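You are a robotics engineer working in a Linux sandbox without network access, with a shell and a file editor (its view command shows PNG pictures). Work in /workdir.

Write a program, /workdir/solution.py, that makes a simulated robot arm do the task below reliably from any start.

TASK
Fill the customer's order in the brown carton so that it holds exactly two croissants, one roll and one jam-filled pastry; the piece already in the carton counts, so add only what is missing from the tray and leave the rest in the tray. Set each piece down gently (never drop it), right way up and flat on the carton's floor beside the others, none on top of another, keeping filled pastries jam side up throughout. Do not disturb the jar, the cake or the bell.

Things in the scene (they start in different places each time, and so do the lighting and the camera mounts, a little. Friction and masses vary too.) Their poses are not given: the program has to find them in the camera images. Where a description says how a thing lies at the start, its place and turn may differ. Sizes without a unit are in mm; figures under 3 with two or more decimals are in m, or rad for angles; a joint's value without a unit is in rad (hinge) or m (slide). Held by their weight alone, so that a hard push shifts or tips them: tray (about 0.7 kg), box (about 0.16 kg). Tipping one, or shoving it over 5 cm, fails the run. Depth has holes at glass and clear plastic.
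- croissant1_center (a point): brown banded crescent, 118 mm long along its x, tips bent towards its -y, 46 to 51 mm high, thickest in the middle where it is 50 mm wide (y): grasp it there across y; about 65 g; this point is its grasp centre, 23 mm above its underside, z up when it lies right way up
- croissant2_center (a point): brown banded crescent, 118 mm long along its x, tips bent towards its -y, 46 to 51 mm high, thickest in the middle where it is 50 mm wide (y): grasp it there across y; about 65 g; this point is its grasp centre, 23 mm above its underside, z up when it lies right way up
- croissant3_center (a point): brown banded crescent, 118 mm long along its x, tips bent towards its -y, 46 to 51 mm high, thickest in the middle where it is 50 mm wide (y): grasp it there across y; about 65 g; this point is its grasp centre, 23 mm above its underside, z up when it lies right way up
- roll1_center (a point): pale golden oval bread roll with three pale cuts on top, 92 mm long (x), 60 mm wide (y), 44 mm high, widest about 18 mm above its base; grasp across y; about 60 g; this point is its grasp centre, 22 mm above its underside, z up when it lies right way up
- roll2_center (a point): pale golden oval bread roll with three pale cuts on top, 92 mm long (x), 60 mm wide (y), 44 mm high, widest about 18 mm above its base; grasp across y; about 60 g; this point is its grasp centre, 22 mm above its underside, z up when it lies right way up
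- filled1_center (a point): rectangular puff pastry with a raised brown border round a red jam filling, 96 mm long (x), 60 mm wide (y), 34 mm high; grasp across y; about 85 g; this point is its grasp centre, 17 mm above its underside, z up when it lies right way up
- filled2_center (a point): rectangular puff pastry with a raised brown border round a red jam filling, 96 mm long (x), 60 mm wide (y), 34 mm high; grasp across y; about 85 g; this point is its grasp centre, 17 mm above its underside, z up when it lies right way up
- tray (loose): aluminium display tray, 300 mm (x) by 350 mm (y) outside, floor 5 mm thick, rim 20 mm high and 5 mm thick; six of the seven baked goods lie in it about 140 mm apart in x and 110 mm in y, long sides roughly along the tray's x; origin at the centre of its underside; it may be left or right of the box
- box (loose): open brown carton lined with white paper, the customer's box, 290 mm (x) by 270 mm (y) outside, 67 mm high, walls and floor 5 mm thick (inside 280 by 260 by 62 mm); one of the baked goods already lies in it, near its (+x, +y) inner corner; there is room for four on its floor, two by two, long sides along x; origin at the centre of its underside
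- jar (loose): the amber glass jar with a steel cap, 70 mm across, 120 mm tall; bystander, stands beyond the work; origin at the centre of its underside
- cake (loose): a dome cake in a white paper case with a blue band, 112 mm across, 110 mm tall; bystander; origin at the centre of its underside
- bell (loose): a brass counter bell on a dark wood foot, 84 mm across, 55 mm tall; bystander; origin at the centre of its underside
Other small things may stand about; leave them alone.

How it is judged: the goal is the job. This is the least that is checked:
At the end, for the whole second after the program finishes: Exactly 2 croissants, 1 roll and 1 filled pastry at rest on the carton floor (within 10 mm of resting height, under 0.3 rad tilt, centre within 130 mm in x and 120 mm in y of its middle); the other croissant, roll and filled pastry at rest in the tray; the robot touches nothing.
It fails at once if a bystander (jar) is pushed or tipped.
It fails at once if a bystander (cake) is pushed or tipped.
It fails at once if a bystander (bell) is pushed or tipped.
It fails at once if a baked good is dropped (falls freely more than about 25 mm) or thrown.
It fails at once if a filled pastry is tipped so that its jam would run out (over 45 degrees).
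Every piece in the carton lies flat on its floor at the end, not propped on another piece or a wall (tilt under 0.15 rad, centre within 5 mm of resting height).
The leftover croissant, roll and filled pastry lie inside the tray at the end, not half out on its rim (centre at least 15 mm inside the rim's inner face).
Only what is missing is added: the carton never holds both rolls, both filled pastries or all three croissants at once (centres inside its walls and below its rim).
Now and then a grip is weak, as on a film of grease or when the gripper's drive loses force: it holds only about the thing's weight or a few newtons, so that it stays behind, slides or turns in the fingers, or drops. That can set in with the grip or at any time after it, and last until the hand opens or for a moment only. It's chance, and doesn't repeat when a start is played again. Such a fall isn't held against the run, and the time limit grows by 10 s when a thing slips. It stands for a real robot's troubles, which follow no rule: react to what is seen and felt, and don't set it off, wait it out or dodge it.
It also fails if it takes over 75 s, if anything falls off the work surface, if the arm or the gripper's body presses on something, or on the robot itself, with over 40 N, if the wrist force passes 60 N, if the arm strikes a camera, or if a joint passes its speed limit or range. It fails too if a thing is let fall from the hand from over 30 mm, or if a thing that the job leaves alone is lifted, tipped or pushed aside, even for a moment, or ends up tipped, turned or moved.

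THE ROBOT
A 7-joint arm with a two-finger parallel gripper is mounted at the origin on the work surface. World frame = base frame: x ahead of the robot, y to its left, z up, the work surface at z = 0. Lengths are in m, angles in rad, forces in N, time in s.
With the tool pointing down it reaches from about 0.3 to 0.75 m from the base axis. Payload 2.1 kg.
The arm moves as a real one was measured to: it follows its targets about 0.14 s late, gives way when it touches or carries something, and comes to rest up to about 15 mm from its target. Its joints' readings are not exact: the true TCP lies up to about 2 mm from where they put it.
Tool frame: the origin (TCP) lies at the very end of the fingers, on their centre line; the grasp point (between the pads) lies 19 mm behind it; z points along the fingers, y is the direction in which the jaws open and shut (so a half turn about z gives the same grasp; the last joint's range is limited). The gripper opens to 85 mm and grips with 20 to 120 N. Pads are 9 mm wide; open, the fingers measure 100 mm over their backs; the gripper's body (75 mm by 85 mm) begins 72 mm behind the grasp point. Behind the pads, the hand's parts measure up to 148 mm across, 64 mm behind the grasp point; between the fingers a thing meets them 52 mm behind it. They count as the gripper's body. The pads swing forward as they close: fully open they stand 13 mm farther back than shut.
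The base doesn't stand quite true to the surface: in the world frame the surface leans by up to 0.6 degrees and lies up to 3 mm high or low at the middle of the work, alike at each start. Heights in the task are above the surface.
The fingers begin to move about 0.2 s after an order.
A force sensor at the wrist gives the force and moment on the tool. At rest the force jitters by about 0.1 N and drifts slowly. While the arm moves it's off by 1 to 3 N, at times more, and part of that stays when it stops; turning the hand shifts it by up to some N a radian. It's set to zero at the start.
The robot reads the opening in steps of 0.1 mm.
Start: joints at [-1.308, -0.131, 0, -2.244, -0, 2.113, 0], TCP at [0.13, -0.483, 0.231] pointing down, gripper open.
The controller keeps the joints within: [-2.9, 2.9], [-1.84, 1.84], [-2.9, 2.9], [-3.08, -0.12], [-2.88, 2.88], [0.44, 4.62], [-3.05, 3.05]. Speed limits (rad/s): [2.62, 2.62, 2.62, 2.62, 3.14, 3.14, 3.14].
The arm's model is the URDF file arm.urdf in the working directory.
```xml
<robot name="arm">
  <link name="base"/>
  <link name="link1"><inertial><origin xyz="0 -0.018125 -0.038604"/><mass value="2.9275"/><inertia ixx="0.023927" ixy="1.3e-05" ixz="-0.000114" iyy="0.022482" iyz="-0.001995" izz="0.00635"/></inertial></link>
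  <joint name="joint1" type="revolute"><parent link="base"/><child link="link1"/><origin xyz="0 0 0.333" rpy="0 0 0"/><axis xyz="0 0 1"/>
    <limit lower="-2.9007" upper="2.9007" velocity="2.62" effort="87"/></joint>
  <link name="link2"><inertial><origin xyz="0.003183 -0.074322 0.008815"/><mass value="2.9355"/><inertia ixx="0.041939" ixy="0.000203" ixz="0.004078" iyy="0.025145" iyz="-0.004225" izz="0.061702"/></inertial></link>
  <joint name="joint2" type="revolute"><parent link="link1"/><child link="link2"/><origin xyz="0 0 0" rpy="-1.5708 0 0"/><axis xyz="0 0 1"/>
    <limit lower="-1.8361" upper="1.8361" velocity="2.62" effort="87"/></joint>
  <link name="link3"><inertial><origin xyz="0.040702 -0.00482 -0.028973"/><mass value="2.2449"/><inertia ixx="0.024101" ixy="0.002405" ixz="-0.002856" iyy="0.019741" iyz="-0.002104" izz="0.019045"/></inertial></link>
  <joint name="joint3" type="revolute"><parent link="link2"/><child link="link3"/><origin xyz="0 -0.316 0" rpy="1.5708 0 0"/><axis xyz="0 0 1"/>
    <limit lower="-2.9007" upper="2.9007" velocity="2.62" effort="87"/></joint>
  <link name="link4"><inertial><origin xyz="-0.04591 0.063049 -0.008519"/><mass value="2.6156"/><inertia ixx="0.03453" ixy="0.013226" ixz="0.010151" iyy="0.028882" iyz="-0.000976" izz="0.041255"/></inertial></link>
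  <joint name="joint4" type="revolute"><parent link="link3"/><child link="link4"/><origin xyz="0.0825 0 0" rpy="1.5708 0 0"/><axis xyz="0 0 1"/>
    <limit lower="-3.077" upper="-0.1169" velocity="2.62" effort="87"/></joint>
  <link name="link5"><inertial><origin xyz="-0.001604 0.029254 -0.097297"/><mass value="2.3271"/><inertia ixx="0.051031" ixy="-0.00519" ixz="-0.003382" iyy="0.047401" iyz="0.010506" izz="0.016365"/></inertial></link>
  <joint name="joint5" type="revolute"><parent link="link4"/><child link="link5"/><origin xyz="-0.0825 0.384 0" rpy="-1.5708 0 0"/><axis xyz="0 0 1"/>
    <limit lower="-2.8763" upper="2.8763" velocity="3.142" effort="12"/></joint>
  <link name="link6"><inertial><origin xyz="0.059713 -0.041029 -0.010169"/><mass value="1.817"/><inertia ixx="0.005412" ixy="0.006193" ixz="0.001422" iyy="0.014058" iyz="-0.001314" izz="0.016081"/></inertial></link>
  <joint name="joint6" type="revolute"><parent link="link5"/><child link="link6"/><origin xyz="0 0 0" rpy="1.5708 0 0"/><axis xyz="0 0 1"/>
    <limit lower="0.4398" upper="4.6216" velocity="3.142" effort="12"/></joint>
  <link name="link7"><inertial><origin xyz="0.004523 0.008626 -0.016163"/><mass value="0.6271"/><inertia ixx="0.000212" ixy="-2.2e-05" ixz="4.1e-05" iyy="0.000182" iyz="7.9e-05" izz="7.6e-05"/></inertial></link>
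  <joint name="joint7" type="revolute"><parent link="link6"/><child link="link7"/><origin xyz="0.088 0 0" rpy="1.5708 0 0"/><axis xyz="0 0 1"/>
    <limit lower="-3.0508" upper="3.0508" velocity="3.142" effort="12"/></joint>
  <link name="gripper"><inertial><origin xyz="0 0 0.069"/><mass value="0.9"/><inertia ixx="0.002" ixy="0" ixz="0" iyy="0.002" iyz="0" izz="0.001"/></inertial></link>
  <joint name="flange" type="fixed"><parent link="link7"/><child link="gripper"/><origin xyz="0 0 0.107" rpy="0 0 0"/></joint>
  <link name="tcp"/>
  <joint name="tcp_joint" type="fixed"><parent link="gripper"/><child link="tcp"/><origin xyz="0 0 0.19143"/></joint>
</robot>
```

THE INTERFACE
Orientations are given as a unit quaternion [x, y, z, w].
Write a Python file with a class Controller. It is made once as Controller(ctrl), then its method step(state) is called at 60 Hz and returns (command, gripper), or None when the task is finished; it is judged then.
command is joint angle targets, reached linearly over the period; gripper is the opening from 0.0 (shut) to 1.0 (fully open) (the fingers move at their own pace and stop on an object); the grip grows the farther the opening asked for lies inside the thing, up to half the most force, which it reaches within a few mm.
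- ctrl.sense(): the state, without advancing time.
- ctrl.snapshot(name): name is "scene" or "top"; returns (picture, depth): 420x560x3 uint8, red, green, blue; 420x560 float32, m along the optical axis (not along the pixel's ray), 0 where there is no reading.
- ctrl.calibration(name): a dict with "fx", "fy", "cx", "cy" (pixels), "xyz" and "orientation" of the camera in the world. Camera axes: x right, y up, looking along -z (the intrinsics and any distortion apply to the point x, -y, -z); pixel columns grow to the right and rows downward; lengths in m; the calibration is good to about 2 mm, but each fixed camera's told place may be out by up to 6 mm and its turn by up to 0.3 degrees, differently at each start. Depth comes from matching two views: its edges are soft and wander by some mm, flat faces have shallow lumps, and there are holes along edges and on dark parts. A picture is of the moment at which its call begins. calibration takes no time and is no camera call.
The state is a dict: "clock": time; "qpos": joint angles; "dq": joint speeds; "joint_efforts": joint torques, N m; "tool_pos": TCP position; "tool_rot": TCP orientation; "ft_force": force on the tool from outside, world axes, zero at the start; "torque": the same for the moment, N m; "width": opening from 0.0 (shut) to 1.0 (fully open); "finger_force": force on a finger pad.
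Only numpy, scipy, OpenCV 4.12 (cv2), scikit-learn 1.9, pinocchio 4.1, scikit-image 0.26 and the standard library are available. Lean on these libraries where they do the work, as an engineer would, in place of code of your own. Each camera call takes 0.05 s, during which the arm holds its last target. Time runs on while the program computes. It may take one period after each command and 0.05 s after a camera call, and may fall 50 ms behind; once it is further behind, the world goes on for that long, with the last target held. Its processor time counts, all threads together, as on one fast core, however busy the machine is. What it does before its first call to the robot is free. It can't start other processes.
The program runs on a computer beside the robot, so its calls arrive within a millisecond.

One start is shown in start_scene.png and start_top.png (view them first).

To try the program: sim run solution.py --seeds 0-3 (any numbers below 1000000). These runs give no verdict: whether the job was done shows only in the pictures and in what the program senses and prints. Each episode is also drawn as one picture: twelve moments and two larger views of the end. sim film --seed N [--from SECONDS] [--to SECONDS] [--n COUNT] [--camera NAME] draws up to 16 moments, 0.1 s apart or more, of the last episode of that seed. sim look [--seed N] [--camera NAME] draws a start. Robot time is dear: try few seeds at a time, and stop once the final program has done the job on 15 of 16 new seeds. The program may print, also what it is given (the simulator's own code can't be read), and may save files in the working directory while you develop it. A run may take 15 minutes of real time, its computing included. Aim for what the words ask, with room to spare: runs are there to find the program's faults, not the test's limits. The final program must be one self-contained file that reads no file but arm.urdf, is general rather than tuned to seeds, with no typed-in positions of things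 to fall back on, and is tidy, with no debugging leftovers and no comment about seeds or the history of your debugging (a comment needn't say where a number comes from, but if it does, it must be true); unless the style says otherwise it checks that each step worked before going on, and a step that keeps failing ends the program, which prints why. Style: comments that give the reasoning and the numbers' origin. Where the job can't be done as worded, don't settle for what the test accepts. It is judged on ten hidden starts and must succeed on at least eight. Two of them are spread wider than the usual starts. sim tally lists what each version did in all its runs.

View /workdir/start_scene.png

View /workdir/start_top.png

```bash
cd /workdir; ls -la; sim --help; sim run --help; sim look --help; sim film --help; nproc; python -V; python -c "import matplotlib"
```

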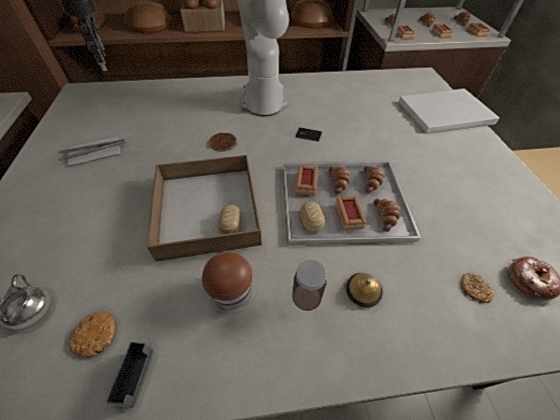

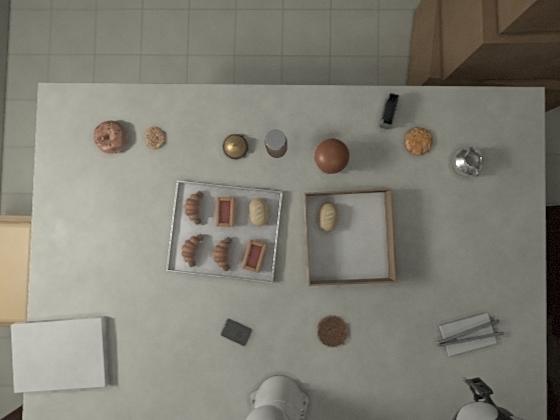

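```text
total 624
drwxr-xr-x  3 agent agent   4096 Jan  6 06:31 .
drwxr-xr-x 23 root  root    4096 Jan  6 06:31 ..
-rw-r--r--  1 agent agent   3549 Jan  1  1970 arm.urdf
drwxr-xr-x  2 agent agent   4096 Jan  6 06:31 pics
-rw-r--r--  1 agent agent 340306 Jan  1  1970 start_scene.png
-rw-r--r--  1 agent agent 276641 Jan  1  1970 start_top.png
usage: sim [-h] {run,look,film,tally} ...

positional arguments:
  {run,look,film,tally}

options:
  -h, --help            show this help message and exit
usage: sim run [-h] [--seeds SEEDS] [--film] program

positional arguments:
  program

options:
  -h, --help     show this help message and exit
  --seeds SEEDS
  --film
usage: sim look [-h] [--seed SEED] [--camera CAMERA]

options:
  -h, --help       show this help message and exit
  --seed SEED
  --camera CAMERA
usage: sim film [-h] [--seed SEED] [--from START] [--to STOP] [--n N]
                [--camera CAMERA]

options:
  -h, --help       show this help message and exit
  --seed SEED
  --from START
  --to STOP
  --n N
  --camera CAMERA
4
Python 3.13.15
Traceback (most recent call last):
  File "<string>", line 1, in <module>
    import matplotlib
ModuleNotFoundError: No module named 'matplotlib'
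```

```bash
cd /workdir; mkdir -p data dev; cat > dev/cap.py <<'E'
import numpy as np, pickle, os, time
class Controller:
    def __init__(s, ctrl):
        d={}
        d['state']=ctrl.sense()
        for c in ('top','scene'):
            d[c]=[ctrl.snapshot(c) for _ in range(3)]
            d[c+'_cal']=ctrl.calibration(c)
        n=len(os.listdir('data'))
        print(n,d['state'],d['top_cal'],d['scene_cal'],os.getcwd())
        pickle.dump(d,open('data/c%d_%d.pkl'%(n,int(d['top_cal']['xyz'][0]*1e6)),'wb'))
    def step(s,state): return None
E
time sim run dev/cap.py --seeds 0-1; ls data pics; sim tally
```

```text
seed 0: ran (1.6 s)
  peaks (forces smoothed over 0.04 s; joint_speed as a share of its limit): {'wrist_N': 0.06, 'joint_speed': 0.0}
  printed:
    1 {'clock': 0.0, 'qpos': array([-1.30801329e+00, -1.31843638e-01,  6.33112541e-05, -2.24409072e+00,
            9.91325709e-09,  2.11243677e+00,  2.54017120e-05]), 'dq': array([-0.00146423, -0.00025224, -0.00129084,  0.0003867 ,  0.00087677,
            0.00189911, -0.00036423]), 'joint_efforts': array([-2.90141873e-01, -2.62678338e+01, -3.94215729e-01,  2.31678553e+01,
            6.71232622e-01,  2.40618263e+00, -2.07346639e-03]), 'tool_pos': array([ 0.12988564, -0.48272201,  0.23148734]), 'tool_rot': array([ 7.93664007e-01, -6.08356339e-01,  7.27444322e-05,  6.09948182e-05]), 'ft_force': array([0., 0., 0.]), 'torque': array([-0.00216145, -0.0013981 , -0.00325116]), 'finger_force': 0.0, 'width': 0.9998360655737705} {'fx': 365.6397272089812, 'fy': 365.6397272089812, 'cx': 277.0208844809526, 'cy': 212.68016267248302, 'xyz': array([ 0.52461878, -0.00936825,  1.18651519]), 'orientation': array([-0.02663452,  0.02727294,  0.70918304, -0.70399304])} {'fx': 292.1437836626751, 'fy': 292.1437836626751, 'cx': 280.91841872675735, 'cy': 209.35007655042983, 'xyz': array([ 1.06941255, -0.07340379,  0.67646171]), 'orientation': array([0.24296453, 0.2037646 , 0.61907699, 0.71846496])} /workdir
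seed 1: ran (1.6 s)
  peaks (forces smoothed over 0.04 s; joint_speed as a share of its limit): {'wrist_N': 0.06, 'joint_speed': 0.0}
  printed:
    0 {'clock': 0.0, 'qpos': array([-1.30799696e+00, -1.31828673e-01,  4.05381421e-05, -2.24410698e+00,
            4.62283144e-06,  2.11247996e+00, -6.87498296e-06]), 'dq': array([-1.24728728e-03,  2.98713720e-04,  1.53957433e-03,  1.67010643e-03,
            1.06299537e-03,  7.73014087e-04,  6.07916297e-05]), 'joint_efforts': array([-2.86754591e-01, -2.62426292e+01, -3.82098960e-01,  2.31978585e+01,
            6.93684558e-01,  2.41586296e+00, -2.46810262e-03]), 'tool_pos': array([ 0.12988502, -0.48272679,  0.23147619]), 'tool_rot': array([ 7.93671201e-01, -6.08346952e-01,  7.96078064e-05,  6.18813099e-05]), 'ft_force': array([0., 0., 0.]), 'torque': array([ 0.00320827, -0.00734038,  0.00217173]), 'finger_force': 0.0, 'width': 0.9998360655737705} {'fx': 365.6397272089812, 'fy': 365.6397272089812, 'cx': 277.0208844809526, 'cy': 212.68016267248302, 'xyz': array([5.06903844e-01, 1.17397395e-03, 1.20741448e+00]), 'orientation': array([-0.03153325,  0.02938489,  0.71357872, -0.69924788])} {'fx': 292.1437836626751, 'fy': 292.1437836626751, 'cx': 280.91841872675735, 'cy': 209.35007655042983, 'xyz': array([ 1.07258812, -0.09476208,  0.63808595]), 'orientation': array([0.26231022, 0.20553267, 0.59412372, 0.73209744])} /workdir
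2 run
data:
c0_506903.pkl
c1_524618.pkl

pics:
version 1, dev/cap.py: 2 runs, on seeds 0-1; peak wrist force 0 N, highest fall 0 mm, largest shift of a thing to be left alone 0 mm
The program as it stands hasn't run.

real	0m18.781s
user	0m0.034s
sys	0m0.008s
```

```bash
cd /workdir; sed -i 's/^        print.*/        print(n)/' dev/cap.py; sim run dev/cap.py --seeds 2-11 | grep -v peaks | tr '\n' ' '; ls data
cat > dev/view.py <<'E'
import pickle,glob,cv2,numpy as np
fs=sorted(glob.glob('data/c*.pkl'))
ims=[pickle.load(open(f,'rb'))['top'][0][0] for f in fs]
cv2.imwrite('pics/all.png',np.vstack([np.hstack(ims[i:i+3]) for i in range(0,12,3)])[...,::-1])
d=pickle.load(open(fs[1],'rb'))
from scipy.spatial.transform import Rotation as R
o=[]
for c in ('top','scene'):
    im,dp=d[c][0];k=d[c+'_cal']
    v,u=np.mgrid[:420,:560]
    P=np.stack([(u-k['cx'])/k['fx']*dp,-(v-k['cy'])/k['fy']*dp,-dp],-1)@R.from_quat(k['orientation']).as_matrix().T+k['xyz']
    h=cv2.applyColorMap(np.clip((P[...,2]+.01)/.09*255,0,255).astype(np.uint8),cv2.COLORMAP_TURBO);h[dp==0]=0
    o.append(cv2.resize(np.hstack([im[120:310,140:430,::-1],h[120:310,140:430]]),None,fx=3,fy=3,interpolation=cv2.INTER_NEAREST))
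cv2.imwrite('pics/d.png',np.vstack(o))
E
python dev/view.py
```

View /workdir/pics/all.png

View /workdir/pics/d.png

```text
seed 2: ran (1.6 s)   printed:     4 seed 3: ran (1.6 s)   printed:     5 seed 4: ran (1.6 s)   printed:     2 seed 5: ran (1.6 s)   printed:     3 seed 6: ran (1.6 s)   printed:     9 seed 7: ran (1.6 s)   printed:     6 seed 8: ran (1.6 s)   printed:     8 seed 9: ran (1.6 s)   printed:     7 seed 10: ran (1.6 s)   printed:     10 seed 11: ran (1.6 s)   printed:     11 10 run c0_506903.pkl
c10_543606.pkl
c11_513760.pkl
c1_524618.pkl
c2_507926.pkl
c3_516945.pkl
c4_518279.pkl
c5_531299.pkl
c6_503859.pkl
c7_517222.pkl
c8_538896.pkl
c9_544087.pkl
```

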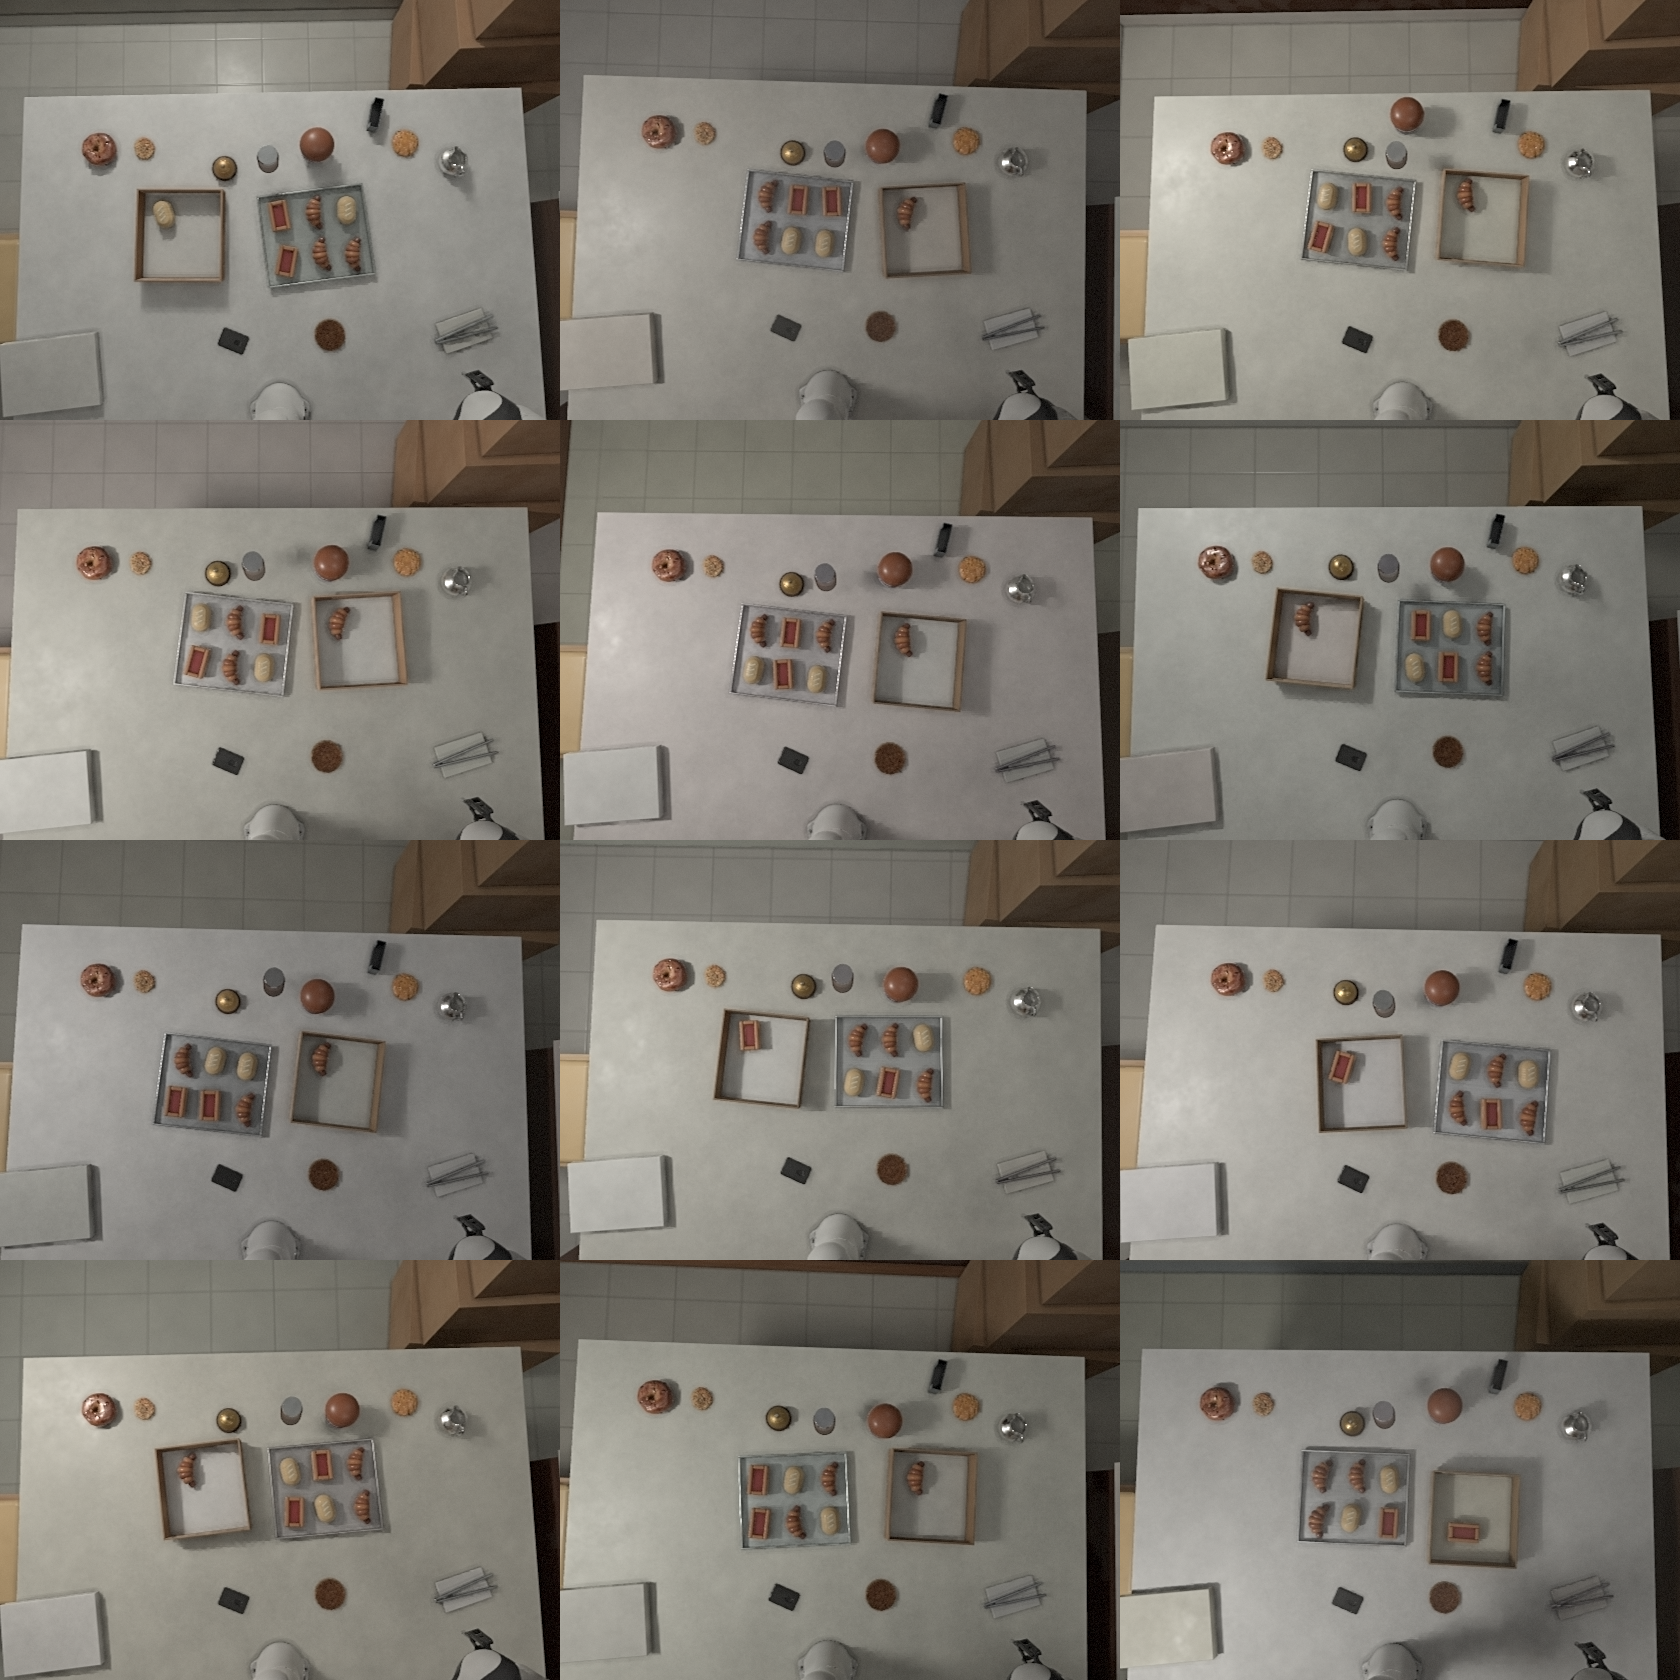

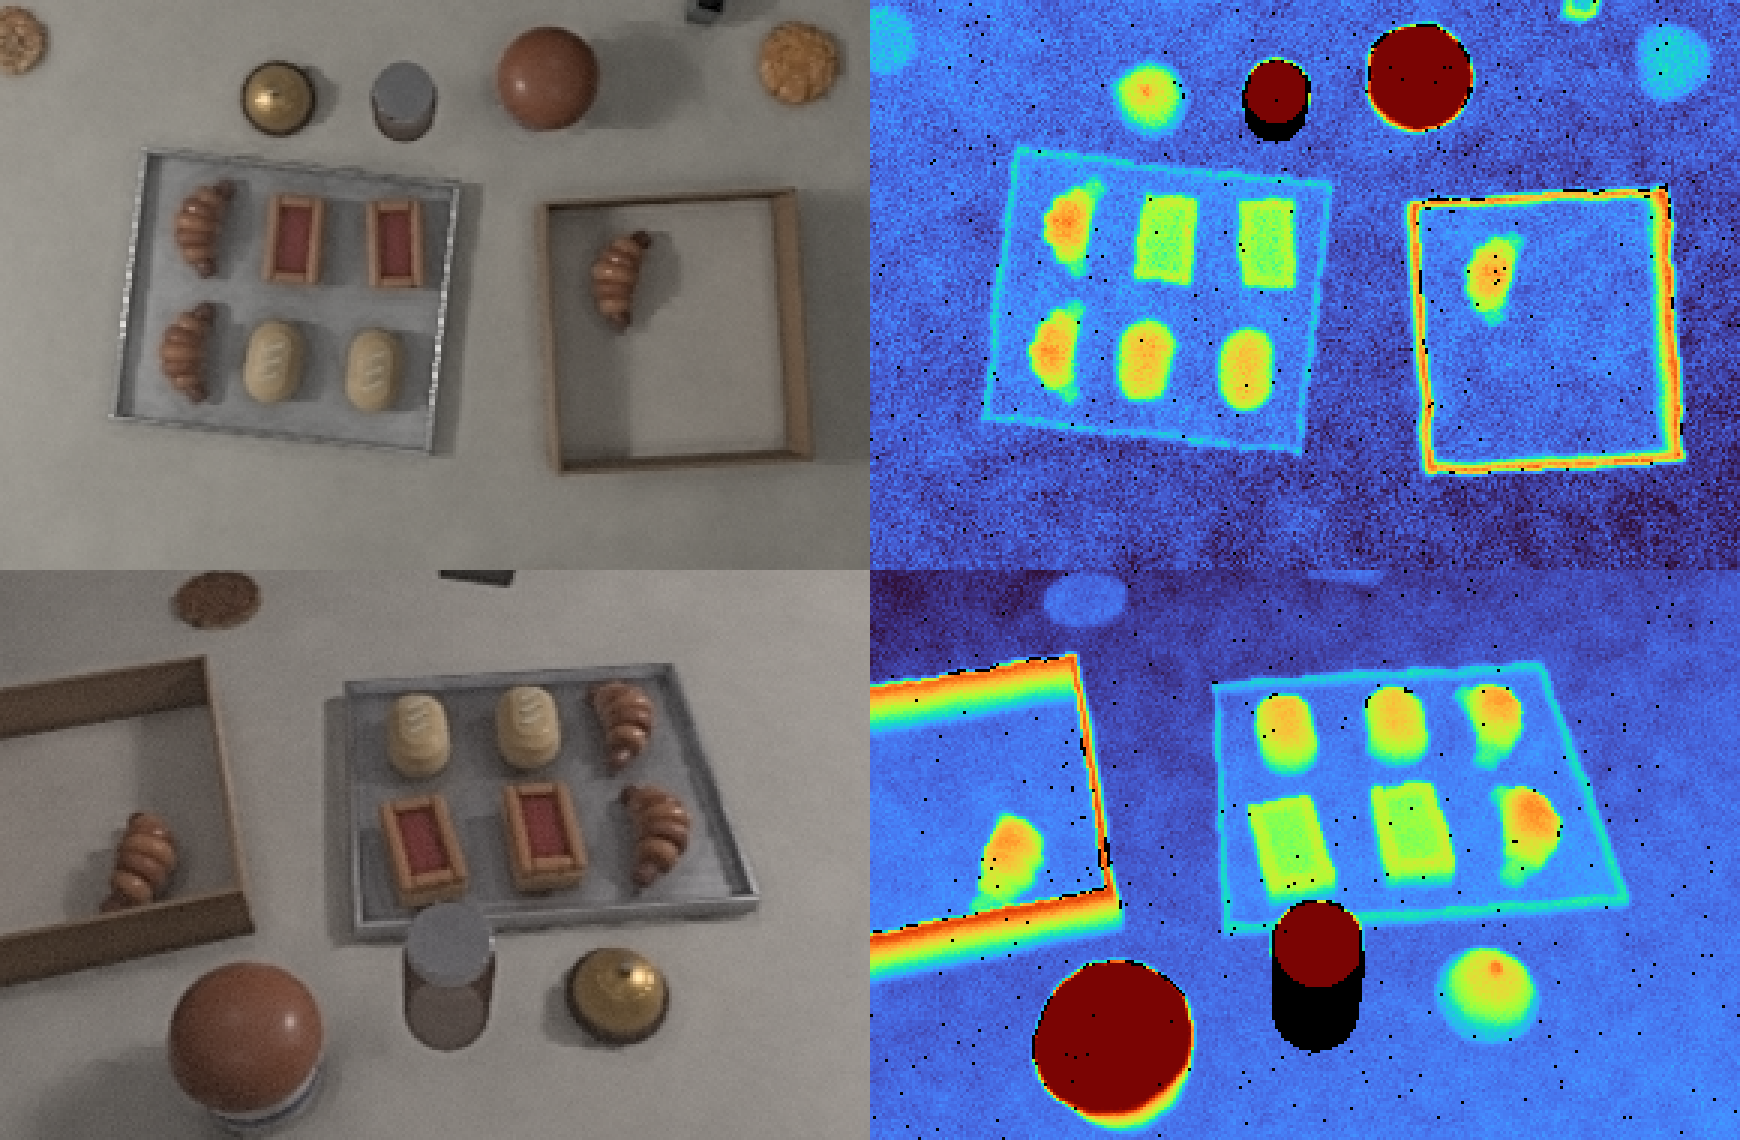

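```bash
cd /workdir; cat > dev/plane.py <<'E'
import pickle,glob,cv2,numpy as np
from scipy.spatial.transform import Rotation as R
np.set_printoptions(precision=2,suppress=True,linewidth=150)
fs=sorted(glob.glob('data/c*.pkl'))
A={'top':[],'scene':[]};res=[]
for f in fs:
  d=pickle.load(open(f,'rb'));row=[]
  for c in ('top','scene'):
    k=d[c+'_cal'];D=np.array([x[1] for x in d[c]]);dp=D.sum(0)/np.maximum((D>0).sum(0),1)
    v,u=np.mgrid[:420,:560]
    P=np.stack([(u-k['cx'])/k['fx']*dp,-(v-k['cy'])/k['fy']*dp,-dp],-1)@R.from_quat(k['orientation']).as_matrix().T+k['xyz']
    m=(dp>0)&(abs(P[...,2])<.02)&(P[...,0]>.1)&(P[...,0]<.9)&(abs(P[...,1])<.6)
    X=np.stack([P[...,0]-.5,P[...,1],np.ones_like(dp)],-1)
    mm=m
    for t in (.01,.005,.003,.003,.003):
        w=np.linalg.lstsq(X[mm],P[mm][:,2],rcond=None)[0];r=P[...,2]-X@w;mm=m&(abs(r)<t)
    A[c].append(w*1000);row+=[w*1000,round(np.std((D[0]-D[1])[mm&(D>0).all(0)])*707,2)]
    if len(res)<6:
        h=cv2.applyColorMap(np.clip((cv2.blur(r,(3,3))+.006)/.012*255,0,255).astype(np.uint8),cv2.COLORMAP_TURBO);res.append(h)
  print(*row)
for c in A: print(np.mean(A[c],0),np.std(A[c],0))
cv2.imwrite('pics/d.png',np.vstack([np.hstack(res[0::2]),np.hstack(res[1::2])]))
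E
python dev/plane.py
```

View /workdir/pics/d.png

```text
[ 8.61  6.53 -4.79] 2.42 [11.17  4.44 -5.97] 1.5
[ 9.27  4.96 -1.59] 2.46 [13.47  3.25 -1.59] 1.54
[ 7.07  0.63 -2.24] 2.45 [ 7.82  0.61 -0.83] 1.53
[ 9.81  2.58 -2.82] 2.37 [5.91 5.18 4.03] 1.57
[ 7.97  1.3  -6.13] 2.43 [7.6  2.56 2.25] 1.56
[ 9.98  1.94 -6.3 ] 2.39 [ 7.78 -0.39 -2.14] 1.54
[13.06  2.03  3.36] 2.4 [10.48  6.82 -3.34] 1.55
[ 9.67 -1.94  1.59] 2.43 [11.7  -0.2  -4.68] 1.57
[13.62  0.34 -1.22] 2.36 [ 7.27  2.49 -0.69] 1.46
[11.    1.03 -1.94] 2.42 [11.94  5.76 -1.79] 1.53
[10.08  1.42  0.12] 2.39 [12.8  -2.43 -6.39] 1.53
[10.77 -2.93 -3.86] 2.4 [12.11  1.58 -3.05] 1.53
[10.08  1.49 -2.15] [1.81 2.46 2.8 ]
[10.01  2.47 -2.02] [2.45 2.66 2.93]
```

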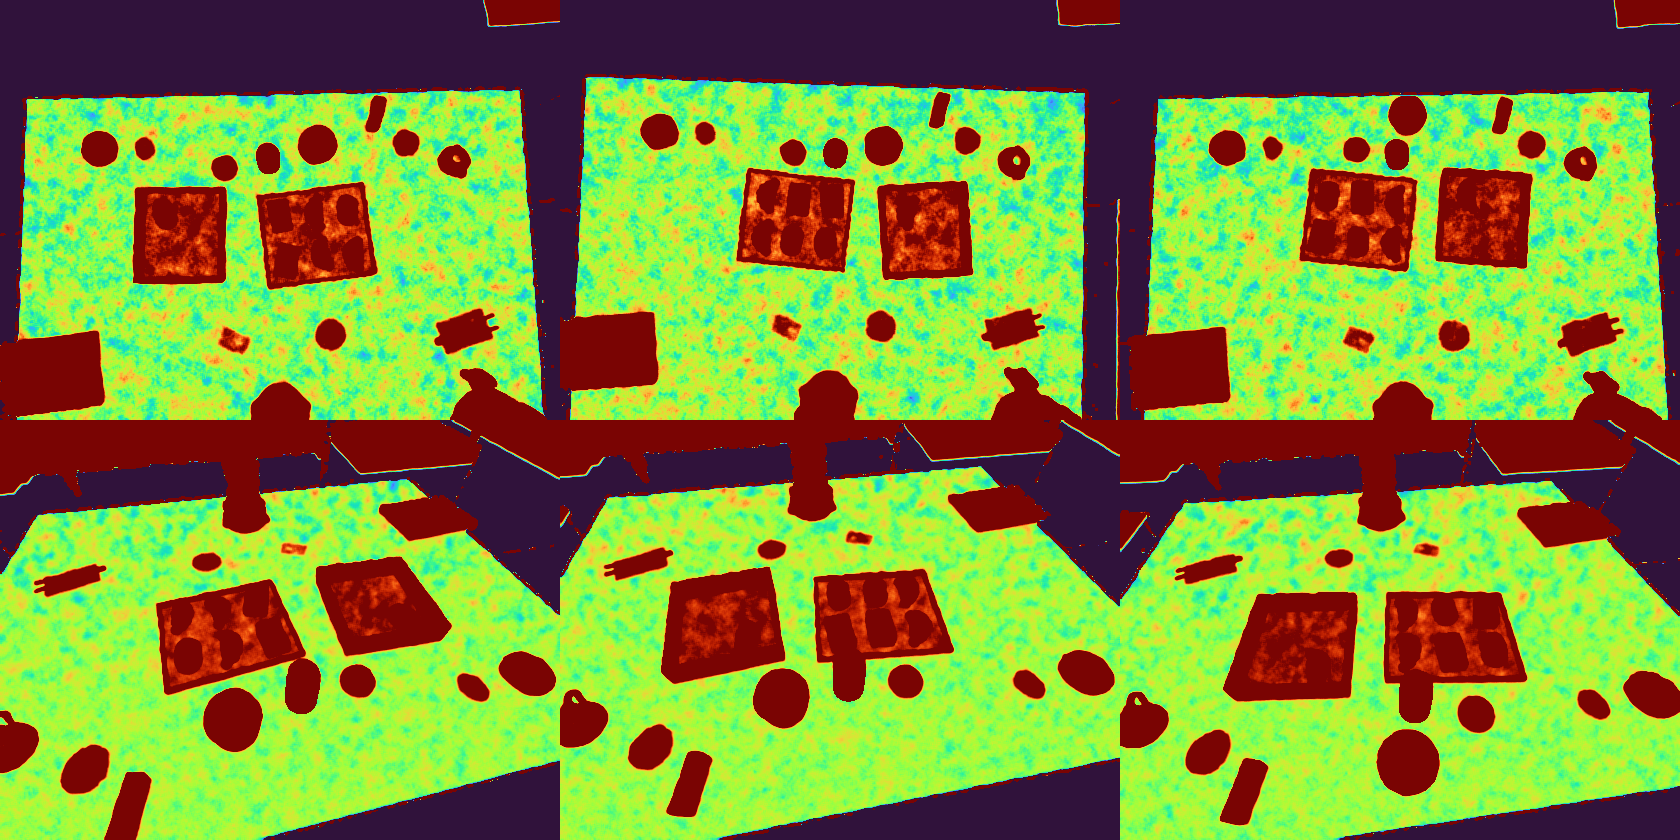

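```bash
cd /workdir; cat > dev/p1.py <<'E'
import pickle,glob,cv2,numpy as np,time
from scipy.spatial.transform import Rotation as R
from scipy.optimize import least_squares
from scipy import ndimage
np.set_printoptions(precision=1,suppress=True,linewidth=150)
def rot2(a): return np.array([[np.cos(a),-np.sin(a)],[np.sin(a),np.cos(a)]])
def view(d,c):
    k=d[c+'_cal'];D=np.array([x[1] for x in d[c]]);dp=D.sum(0)/np.maximum((D>0).sum(0),1)
    v,u=np.mgrid[:420,:560]
    P=np.stack([(u-k['cx'])/k['fx']*dp,-(v-k['cy'])/k['fy']*dp,-dp],-1)@R.from_quat(k['orientation']).as_matrix().T+k['xyz']
    m=(dp>0)&(abs(P[...,2])<.02)&(P[...,0]>.1)&(P[...,0]<.9)&(abs(P[...,1])<.6)
    X=np.stack([P[...,0],P[...,1],np.ones_like(dp)],-1);mm=m
    for t in (.01,.005,.003,.003,.003):
        w=np.linalg.lstsq(X[mm],P[mm][:,2],rcond=None)[0];r=P[...,2]-X@w;mm=m&(abs(r)<t)
    im=np.mean([x[0] for x in d[c]],0);im/=np.median(im[mm],0)
    ok=(dp>0)&(P[...,0]>.15)&(P[...,0]<.9)&(abs(P[...,1])<.6)
    return P[...,:2],r,im,ok
def search(xy,size):
    c=.006;o=np.array([.15,-.6]);g=np.zeros((126,201),np.float32);i=np.round((xy-o)/c).astype(int);g[i[:,0],i[:,1]]=1
    k=np.stack(np.mgrid[-42:43,-42:43],-1)*c;best=(-1e9,)
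    for a in np.radians(np.arange(-90,90,3)):
        e=abs((abs(k@rot2(a))-size/2).max(-1))
        s=cv2.filter2D(g,-1,((e<.006)-.5*((e>.012)&(e<.024))).astype(np.float32),borderType=cv2.BORDER_CONSTANT)
        if s.max()>best[0]: best=(s.max(),*(o+c*np.array(np.unravel_index(s.argmax(),s.shape))),a)
    return np.array(best[1:]),best[0]
def edge(p,xy,size): return (abs((xy-p[:2])@rot2(p[2]))-size/2).max(-1)
def refine(p,xy,size):
    q=xy[abs(edge(p,xy,size))<.02]
    return least_squares(edge,p,args=(q,size),loss='cauchy',f_scale=.004).x
B=np.array([.285,.265]);T=np.array([.295,.345])
pcs=[];offs=[]
for f in sorted(glob.glob('data/c*.pkl')):
    d=pickle.load(open(f,'rb'));t=time.time()
    xy,h,im,ok=view(d,'top');ch=(im[...,0]-im[...,2])/im.sum(-1)
    m=ok&(h>.052)&(h<.075);b,sb=search(xy[m],B);b=refine(b,xy[m],B)
    m=ok&(h>.011)&(h<.025)&(ch<.08)&(edge(b,xy,B)>.015);tr,st=search(xy[m],T);tr=refine(tr,xy[m],T)
    t=time.time()-t
    x2,h2,i2,o2=view(d,'scene');c2=(i2[...,0]-i2[...,2])/i2.sum(-1)
    b2=refine(b,x2[o2&(h2>.058)&(h2<.075)],B);t2=refine(tr,x2[o2&(h2>.014)&(h2<.025)&(c2<.08)],T)
    print(b*1e3,tr*1e3,sb.round(),st.round(),(b2-b)*1e3,(t2-tr)*1e3,round(t,2));offs.append(np.r_[b2-b,t2-tr]*1e3)
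    m=ok&(h>.014)&(ch>.09)&((edge(b,xy,B)<-.012)|(edge(tr,xy,T)<0))
    L,n=ndimage.label(ndimage.binary_opening(ndimage.binary_closing(m)))
    for i in range(1,n+1):
        s=(L==i)&ok
        if s.sum()>100: pcs.append((xy[s],h[s]-.005,im[s]))
print(np.mean(offs,0),np.std(offs,0),len(pcs))
G={0:[],1:[],2:[]}
for p,h,c in pcs:
    mu=p.mean(0);w,V=np.linalg.eigh(np.cov(p.T));a=np.arctan(V[1,1]/V[0,1]);l=(p-mu)@rot2(a)
    gr=c[:,1]/c[:,0];red=np.mean((gr<.55)&(c[:,2]>.8*c[:,1]))
    k=0 if np.median(gr)>.75 else 1 if np.percentile(h,95)<.038 else 2
    G[k].append((l,h,c,[len(h),*np.sqrt(w)*1e3,np.percentile(h,95)*1e3,np.median(gr)*100,red*100,np.median((c[:,0]-c[:,2])/c.sum(1))*100]))
o=[]
for k in G:
    F=np.array([g[3] for g in G[k]]);print(k,len(F),F.min(0),F.max(0))
    l=np.vstack([g[0] for g in G[k]]);h=np.hstack([g[1] for g in G[k]]);c=np.vstack([g[2] for g in G[k]])
    i=np.round(l/.002).astype(int)+[35,22];N=np.zeros((71,45));H=N.copy();C=np.zeros((71,45,3))
    np.add.at(N,tuple(i.T),1);np.add.at(H,tuple(i.T),h);np.add.at(C,tuple(i.T),c)
    H/=np.maximum(N,1);C/=np.maximum(N,1)[...,None]
    print((H[3::4,2::2]*1e3).round().astype(int))
    o+=[cv2.applyColorMap((H/.055*255).clip(0,255).astype(np.uint8),cv2.COLORMAP_TURBO),(C[...,::-1]*170).clip(0,255).astype(np.uint8)]
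cv2.imwrite('pics/d.png',cv2.resize(np.hstack(o),None,fx=6,fy=6,interpolation=0))
pickle.dump(G,open('data/G.pk','wb'))
E
OMP_NUM_THREADS=1 python dev/p1.py
```

View /workdir/pics/d.png

```text
[544.2 312.1 -20.8] [ 536.1 -121.7  108.7] 225.0 294.0 [ 6.  -9.7 -0.3] [ 5.5 -7.6 -0.9] 2.05
[ 539.4 -294.6   77.9] [561.2 122.4 -88.3] 225.0 252.0 [3.  5.1 2.6] [1.6 3.9 4.4] 1.79
[ 590.9 -262.2  -85.1] [ 589.1  138.1 -110.7] 202.0 306.0 [ 4.9 -0.7  0.5] [ 4.5 -4.   1.3] 2.34
[ 586.9 -265.    53.3] [ 580.6  128.2 -116. ] 231.0 284.0 [-7.2 -1.4 -1.7] [-7.9 -3.1 -3.2] 2.4
[ 527.5 -251.9  -81.9] [ 545.2  167.1 -106.4] 233.0 329.0 [3.4 0.6 5.8] [-0.2  0.   8.9] 2.31
[ 588.3  249.4 -114. ] [ 553.2 -180.2  -54.1] 243.0 318.0 [-0.8 -2.3  9.2] [ 1.4 -1.8  5.4] 2.38
[ 526.3 -201.8 -103.9] [512.3 197.2 -95.9] 229.0 292.0 [-5.6  3.1 -3.6] [-7.3  2.3 -2.7] 2.42
[569.5 252.6 -84.1] [ 569.9 -153.7   17.5] 237.0 260.0 [-1.8  4.1  6.3] [-0.5  3.8  5.2] 2.41
[508.9 119.7  85. ] [ 495.5 -294.1  -62.2] 193.0 286.0 [-0.5  4.9 -9.8] [-3.   4.2 -4.5] 2.37
[574.  233.2  96.7] [ 566.5 -159.4   64. ] 223.0 280.0 [-9.7 -0.6  5.2] [-9.4  0.9  3.1] 2.32
[ 541.3 -317.7  -36.1] [518.5 117.5  63.4] 246.0 286.0 [4.9 1.8 4.5] [3.8 1.5 4.6] 1.51
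[ 473.  -254.6  -36.3] [533.9 125.9 -27.7] 215.0 262.0 [3.4 2.6 1.8] [2.6 3.4 1. ] 1.52
[ 0.   0.6  1.7 -0.7  0.3  1.9] [5.  3.9 4.9 4.8 3.6 3.9] 84
0 30 [151.    9.6  20.8  34.6  75.    0.    9.8] [615.   17.8  28.3  48.9  90.    0.   15.9]
[[ 0  0  0  0  0  0  0  0  0  0  0  0  0  0  0  0  0  0  0  0  0  0]
 [ 0  0  0  0  0  0  0  0  0  0  0  0  0  0  0  0  0  0  0  0  0  0]
 [ 0  0  0  0  0 27 22  0  0  0  0  0  0  0  0  0  0  0  0  0  0  0]
 [ 0  0  0 18  0 35 21 20 28 26 31 33 29 33 27  0  0  0  0  0  0  0]
 [ 0  0  0  0  0  0 28 34 36 37 38 37 38 37 35 36 37  0  0  0  0  0]
 [ 0  0  0 23 33 36 35 38 38 41 41 41 40 40 38 37 38  0  0  0  0  0]
 [ 0  0  0 29 35 40 39 39 41 43 44 41 43 40 41 37 39 40 20  0  0  0]
 [ 0  0  0  0 34 36 34 40 40 42 44 43 42 41 40 34 33 30  0 16  0  0]
 [ 0  0  0 31 31 37 34 39 43 44 45 46 47 43 39 35 38 31 17  0  0  0]
 [ 0  0  0 32 39 38 35 38 43 41 41 43 43 42 39 35 33  0 23  0  0  0]
 [ 0  0  0 28 33 35 37 39 43 44 44 42 42 44 40 37 33 32  0  0  0  0]
 [ 0  0  0  0  0 33 35 39 41 41 42 42 42 41 40 39 41  0  0  0  0  0]
 [ 0  0  0  0  0 30 28 36 37 40 40 39 37 38 39 35 33  0 19  0  0  0]
 [ 0  0  0 20 36  0 22 24 29 37 33 34 33 34  0  0  0  0  0  0  0  0]
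 [ 0  0  0  0  0 12  0  0  0  0 15 16  0 20  0  0  0  0  0  0  0  0]
 [ 0  0  0  0  0  0  0  0  0  0  0  0  0  0  0  0  0  0  0  0  0  0]
 [ 0  0  0  0  0  0  0  0  0  0  0  0  0  0  0  0  0  0  0  0  0  0]]
1 23 [496.   16.2  26.1  33.4  67.5   0.   16.2] [617.   18.4  27.8  35.2  72.7  31.9  20.9]
[[ 0  0  0  0  0  0  0  0  0  0  0  0  0  0  0  0  0  0  0  0  0  0]
 [ 0  0  0  0  0  0  0  0  0  0  0  0  0  0  0  0  0  0  0  0  0  0]
 [ 0  0  0  0  0  0 14 18 21 25 19 25 22 22 27 24 26 15  0  0  0  0]
 [ 0  0  0 25 32 33 33 33 33 33 33 33 33 32 32 32 32 28 11  0  0  0]
 [ 0  0  0 22 30 32 30 28 29 28 28 28 28 28 29 31 33 24  0  0  0  0]
 [ 0  0 16 24 32 33 29 27 27 26 26 26 27 27 28 30 33 25 22  9  0  0]
 [ 0  0 25 23 31 32 28 27 26 27 27 26 27 27 28 32 33 22 21  0  0  0]
 [ 0  0 21 20 32 33 30 27 27 27 28 27 27 27 29 31 32 26 22  0  0  0]
 [ 0  0 24 23 33 33 30 28 26 26 27 27 28 26 28 31 33 25 27  0  0  0]
 [ 0  0  0 27 32 32 29 28 26 27 27 27 27 28 28 31 33 28 20  0  0  0]
 [ 0  0 21 22 33 33 30 28 27 27 27 27 28 28 29 32 32 28 26  0  0  0]
 [ 0  0 21 25 31 33 29 28 28 27 27 28 27 27 28 31 32 28 26  0 10  0]
 [ 0  0  0 25 32 32 30 28 27 27 28 28 28 27 30 32 32 26 24  0  0  0]
 [ 0  0  0 26 32 33 33 33 33 34 33 33 32 32 32 33 32 25  0  0  0  0]
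 [ 0  0  0  0 23  0 22 20 25 25 27 24 27 28 24 25  0 22  0  0  0  0]
 [ 0  0  0  0  0  0  0  0  0  0  0  0  0  0  0  0  0  0  0  0  0  0]
 [ 0  0  0  0  0  0  0  0  0  0  0  0  0  0  0  0  0  0  0  0  0  0]]
2 31 [343.   11.9  25.2  47.2  70.1   0.   17. ] [394.   13.1  26.7  50.3  72.7   0.   19.6]
[[ 0  0  0  0  0  0  0  0  0  0  0  0  0  0  0  0  0  0  0  0  0  0]
 [ 0  0  0  0  0  0  0  0  0  0  0  0  0  0  0  0  0  0  0  0  0  0]
 [ 0  0  0  0 18 19 19 17 14 11  0  0  0  0  0  0  0  0  0  0  0  0]
 [ 0  0  0  0 17 20 22 23 23 25 23 21 24  0  0  0  0  0  0  0  0  0]
 [ 0  0  0  0 18 22 28 31 35 37 35 34 25 25 22  0  0  0  0  0  0  0]
 [ 0  0  0  0  0 30 32 35 38 39 40 40 39 35 28 32  0  0  0  0  0  0]
 [ 0  0  0  0  0  0 35 41 44 47 46 46 45 44 39 31 28 22  0  0  0  0]
 [ 0  0  0  0  0 30 37 41 46 47 47 47 47 45 39 29 36 17  0  0  0  0]
 [ 0  0  0  0  0 33 38 45 46 49 50 50 50 48 44 38 27 30 27  0  0  0]
 [ 0  0  0  0  0 33 38 43 46 47 49 48 48 45 44 32 23 20  0  0  0  0]
 [ 0  0  0  0  0 30 35 41 45 47 47 47 45 43 39 28 25 25  0  0  0  0]
 [ 0  0  0  0 22 28 30 38 38 42 43 42 42 41 33 25 25 21  0  0  0  0]
 [ 0  0  0  0  0 22 30 34 36 37 37 35 29 20  0 17 15  0  0  0  0  0]
 [ 0  0  0  0 17 18 23 25 28 29 30 26 21 21  0  0  0  0  0  0  0  0]
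 [ 0  0  0  0 19 19 20 19 16 16 16 10 12  0  0  0  0  0  0  0  0  0]
 [ 0  0  0  0  0  0 13  0  0  0  0  0  0  0  0  0  0  0  0  0  0  0]
 [ 0  0  0  0  0  0  0  0  0  0  0  0  0  0  0  0  0  0  0  0  0  0]]
/workdir/dev/p1.py:34: RuntimeWarning: invalid value encountered in divide
  xy,h,im,ok=view(d,'top');ch=(im[...,0]-im[...,2])/im.sum(-1)
/workdir/dev/p1.py:38: RuntimeWarning: invalid value encountered in divide
  x2,h2,i2,o2=view(d,'scene');c2=(i2[...,0]-i2[...,2])/i2.sum(-1)
```

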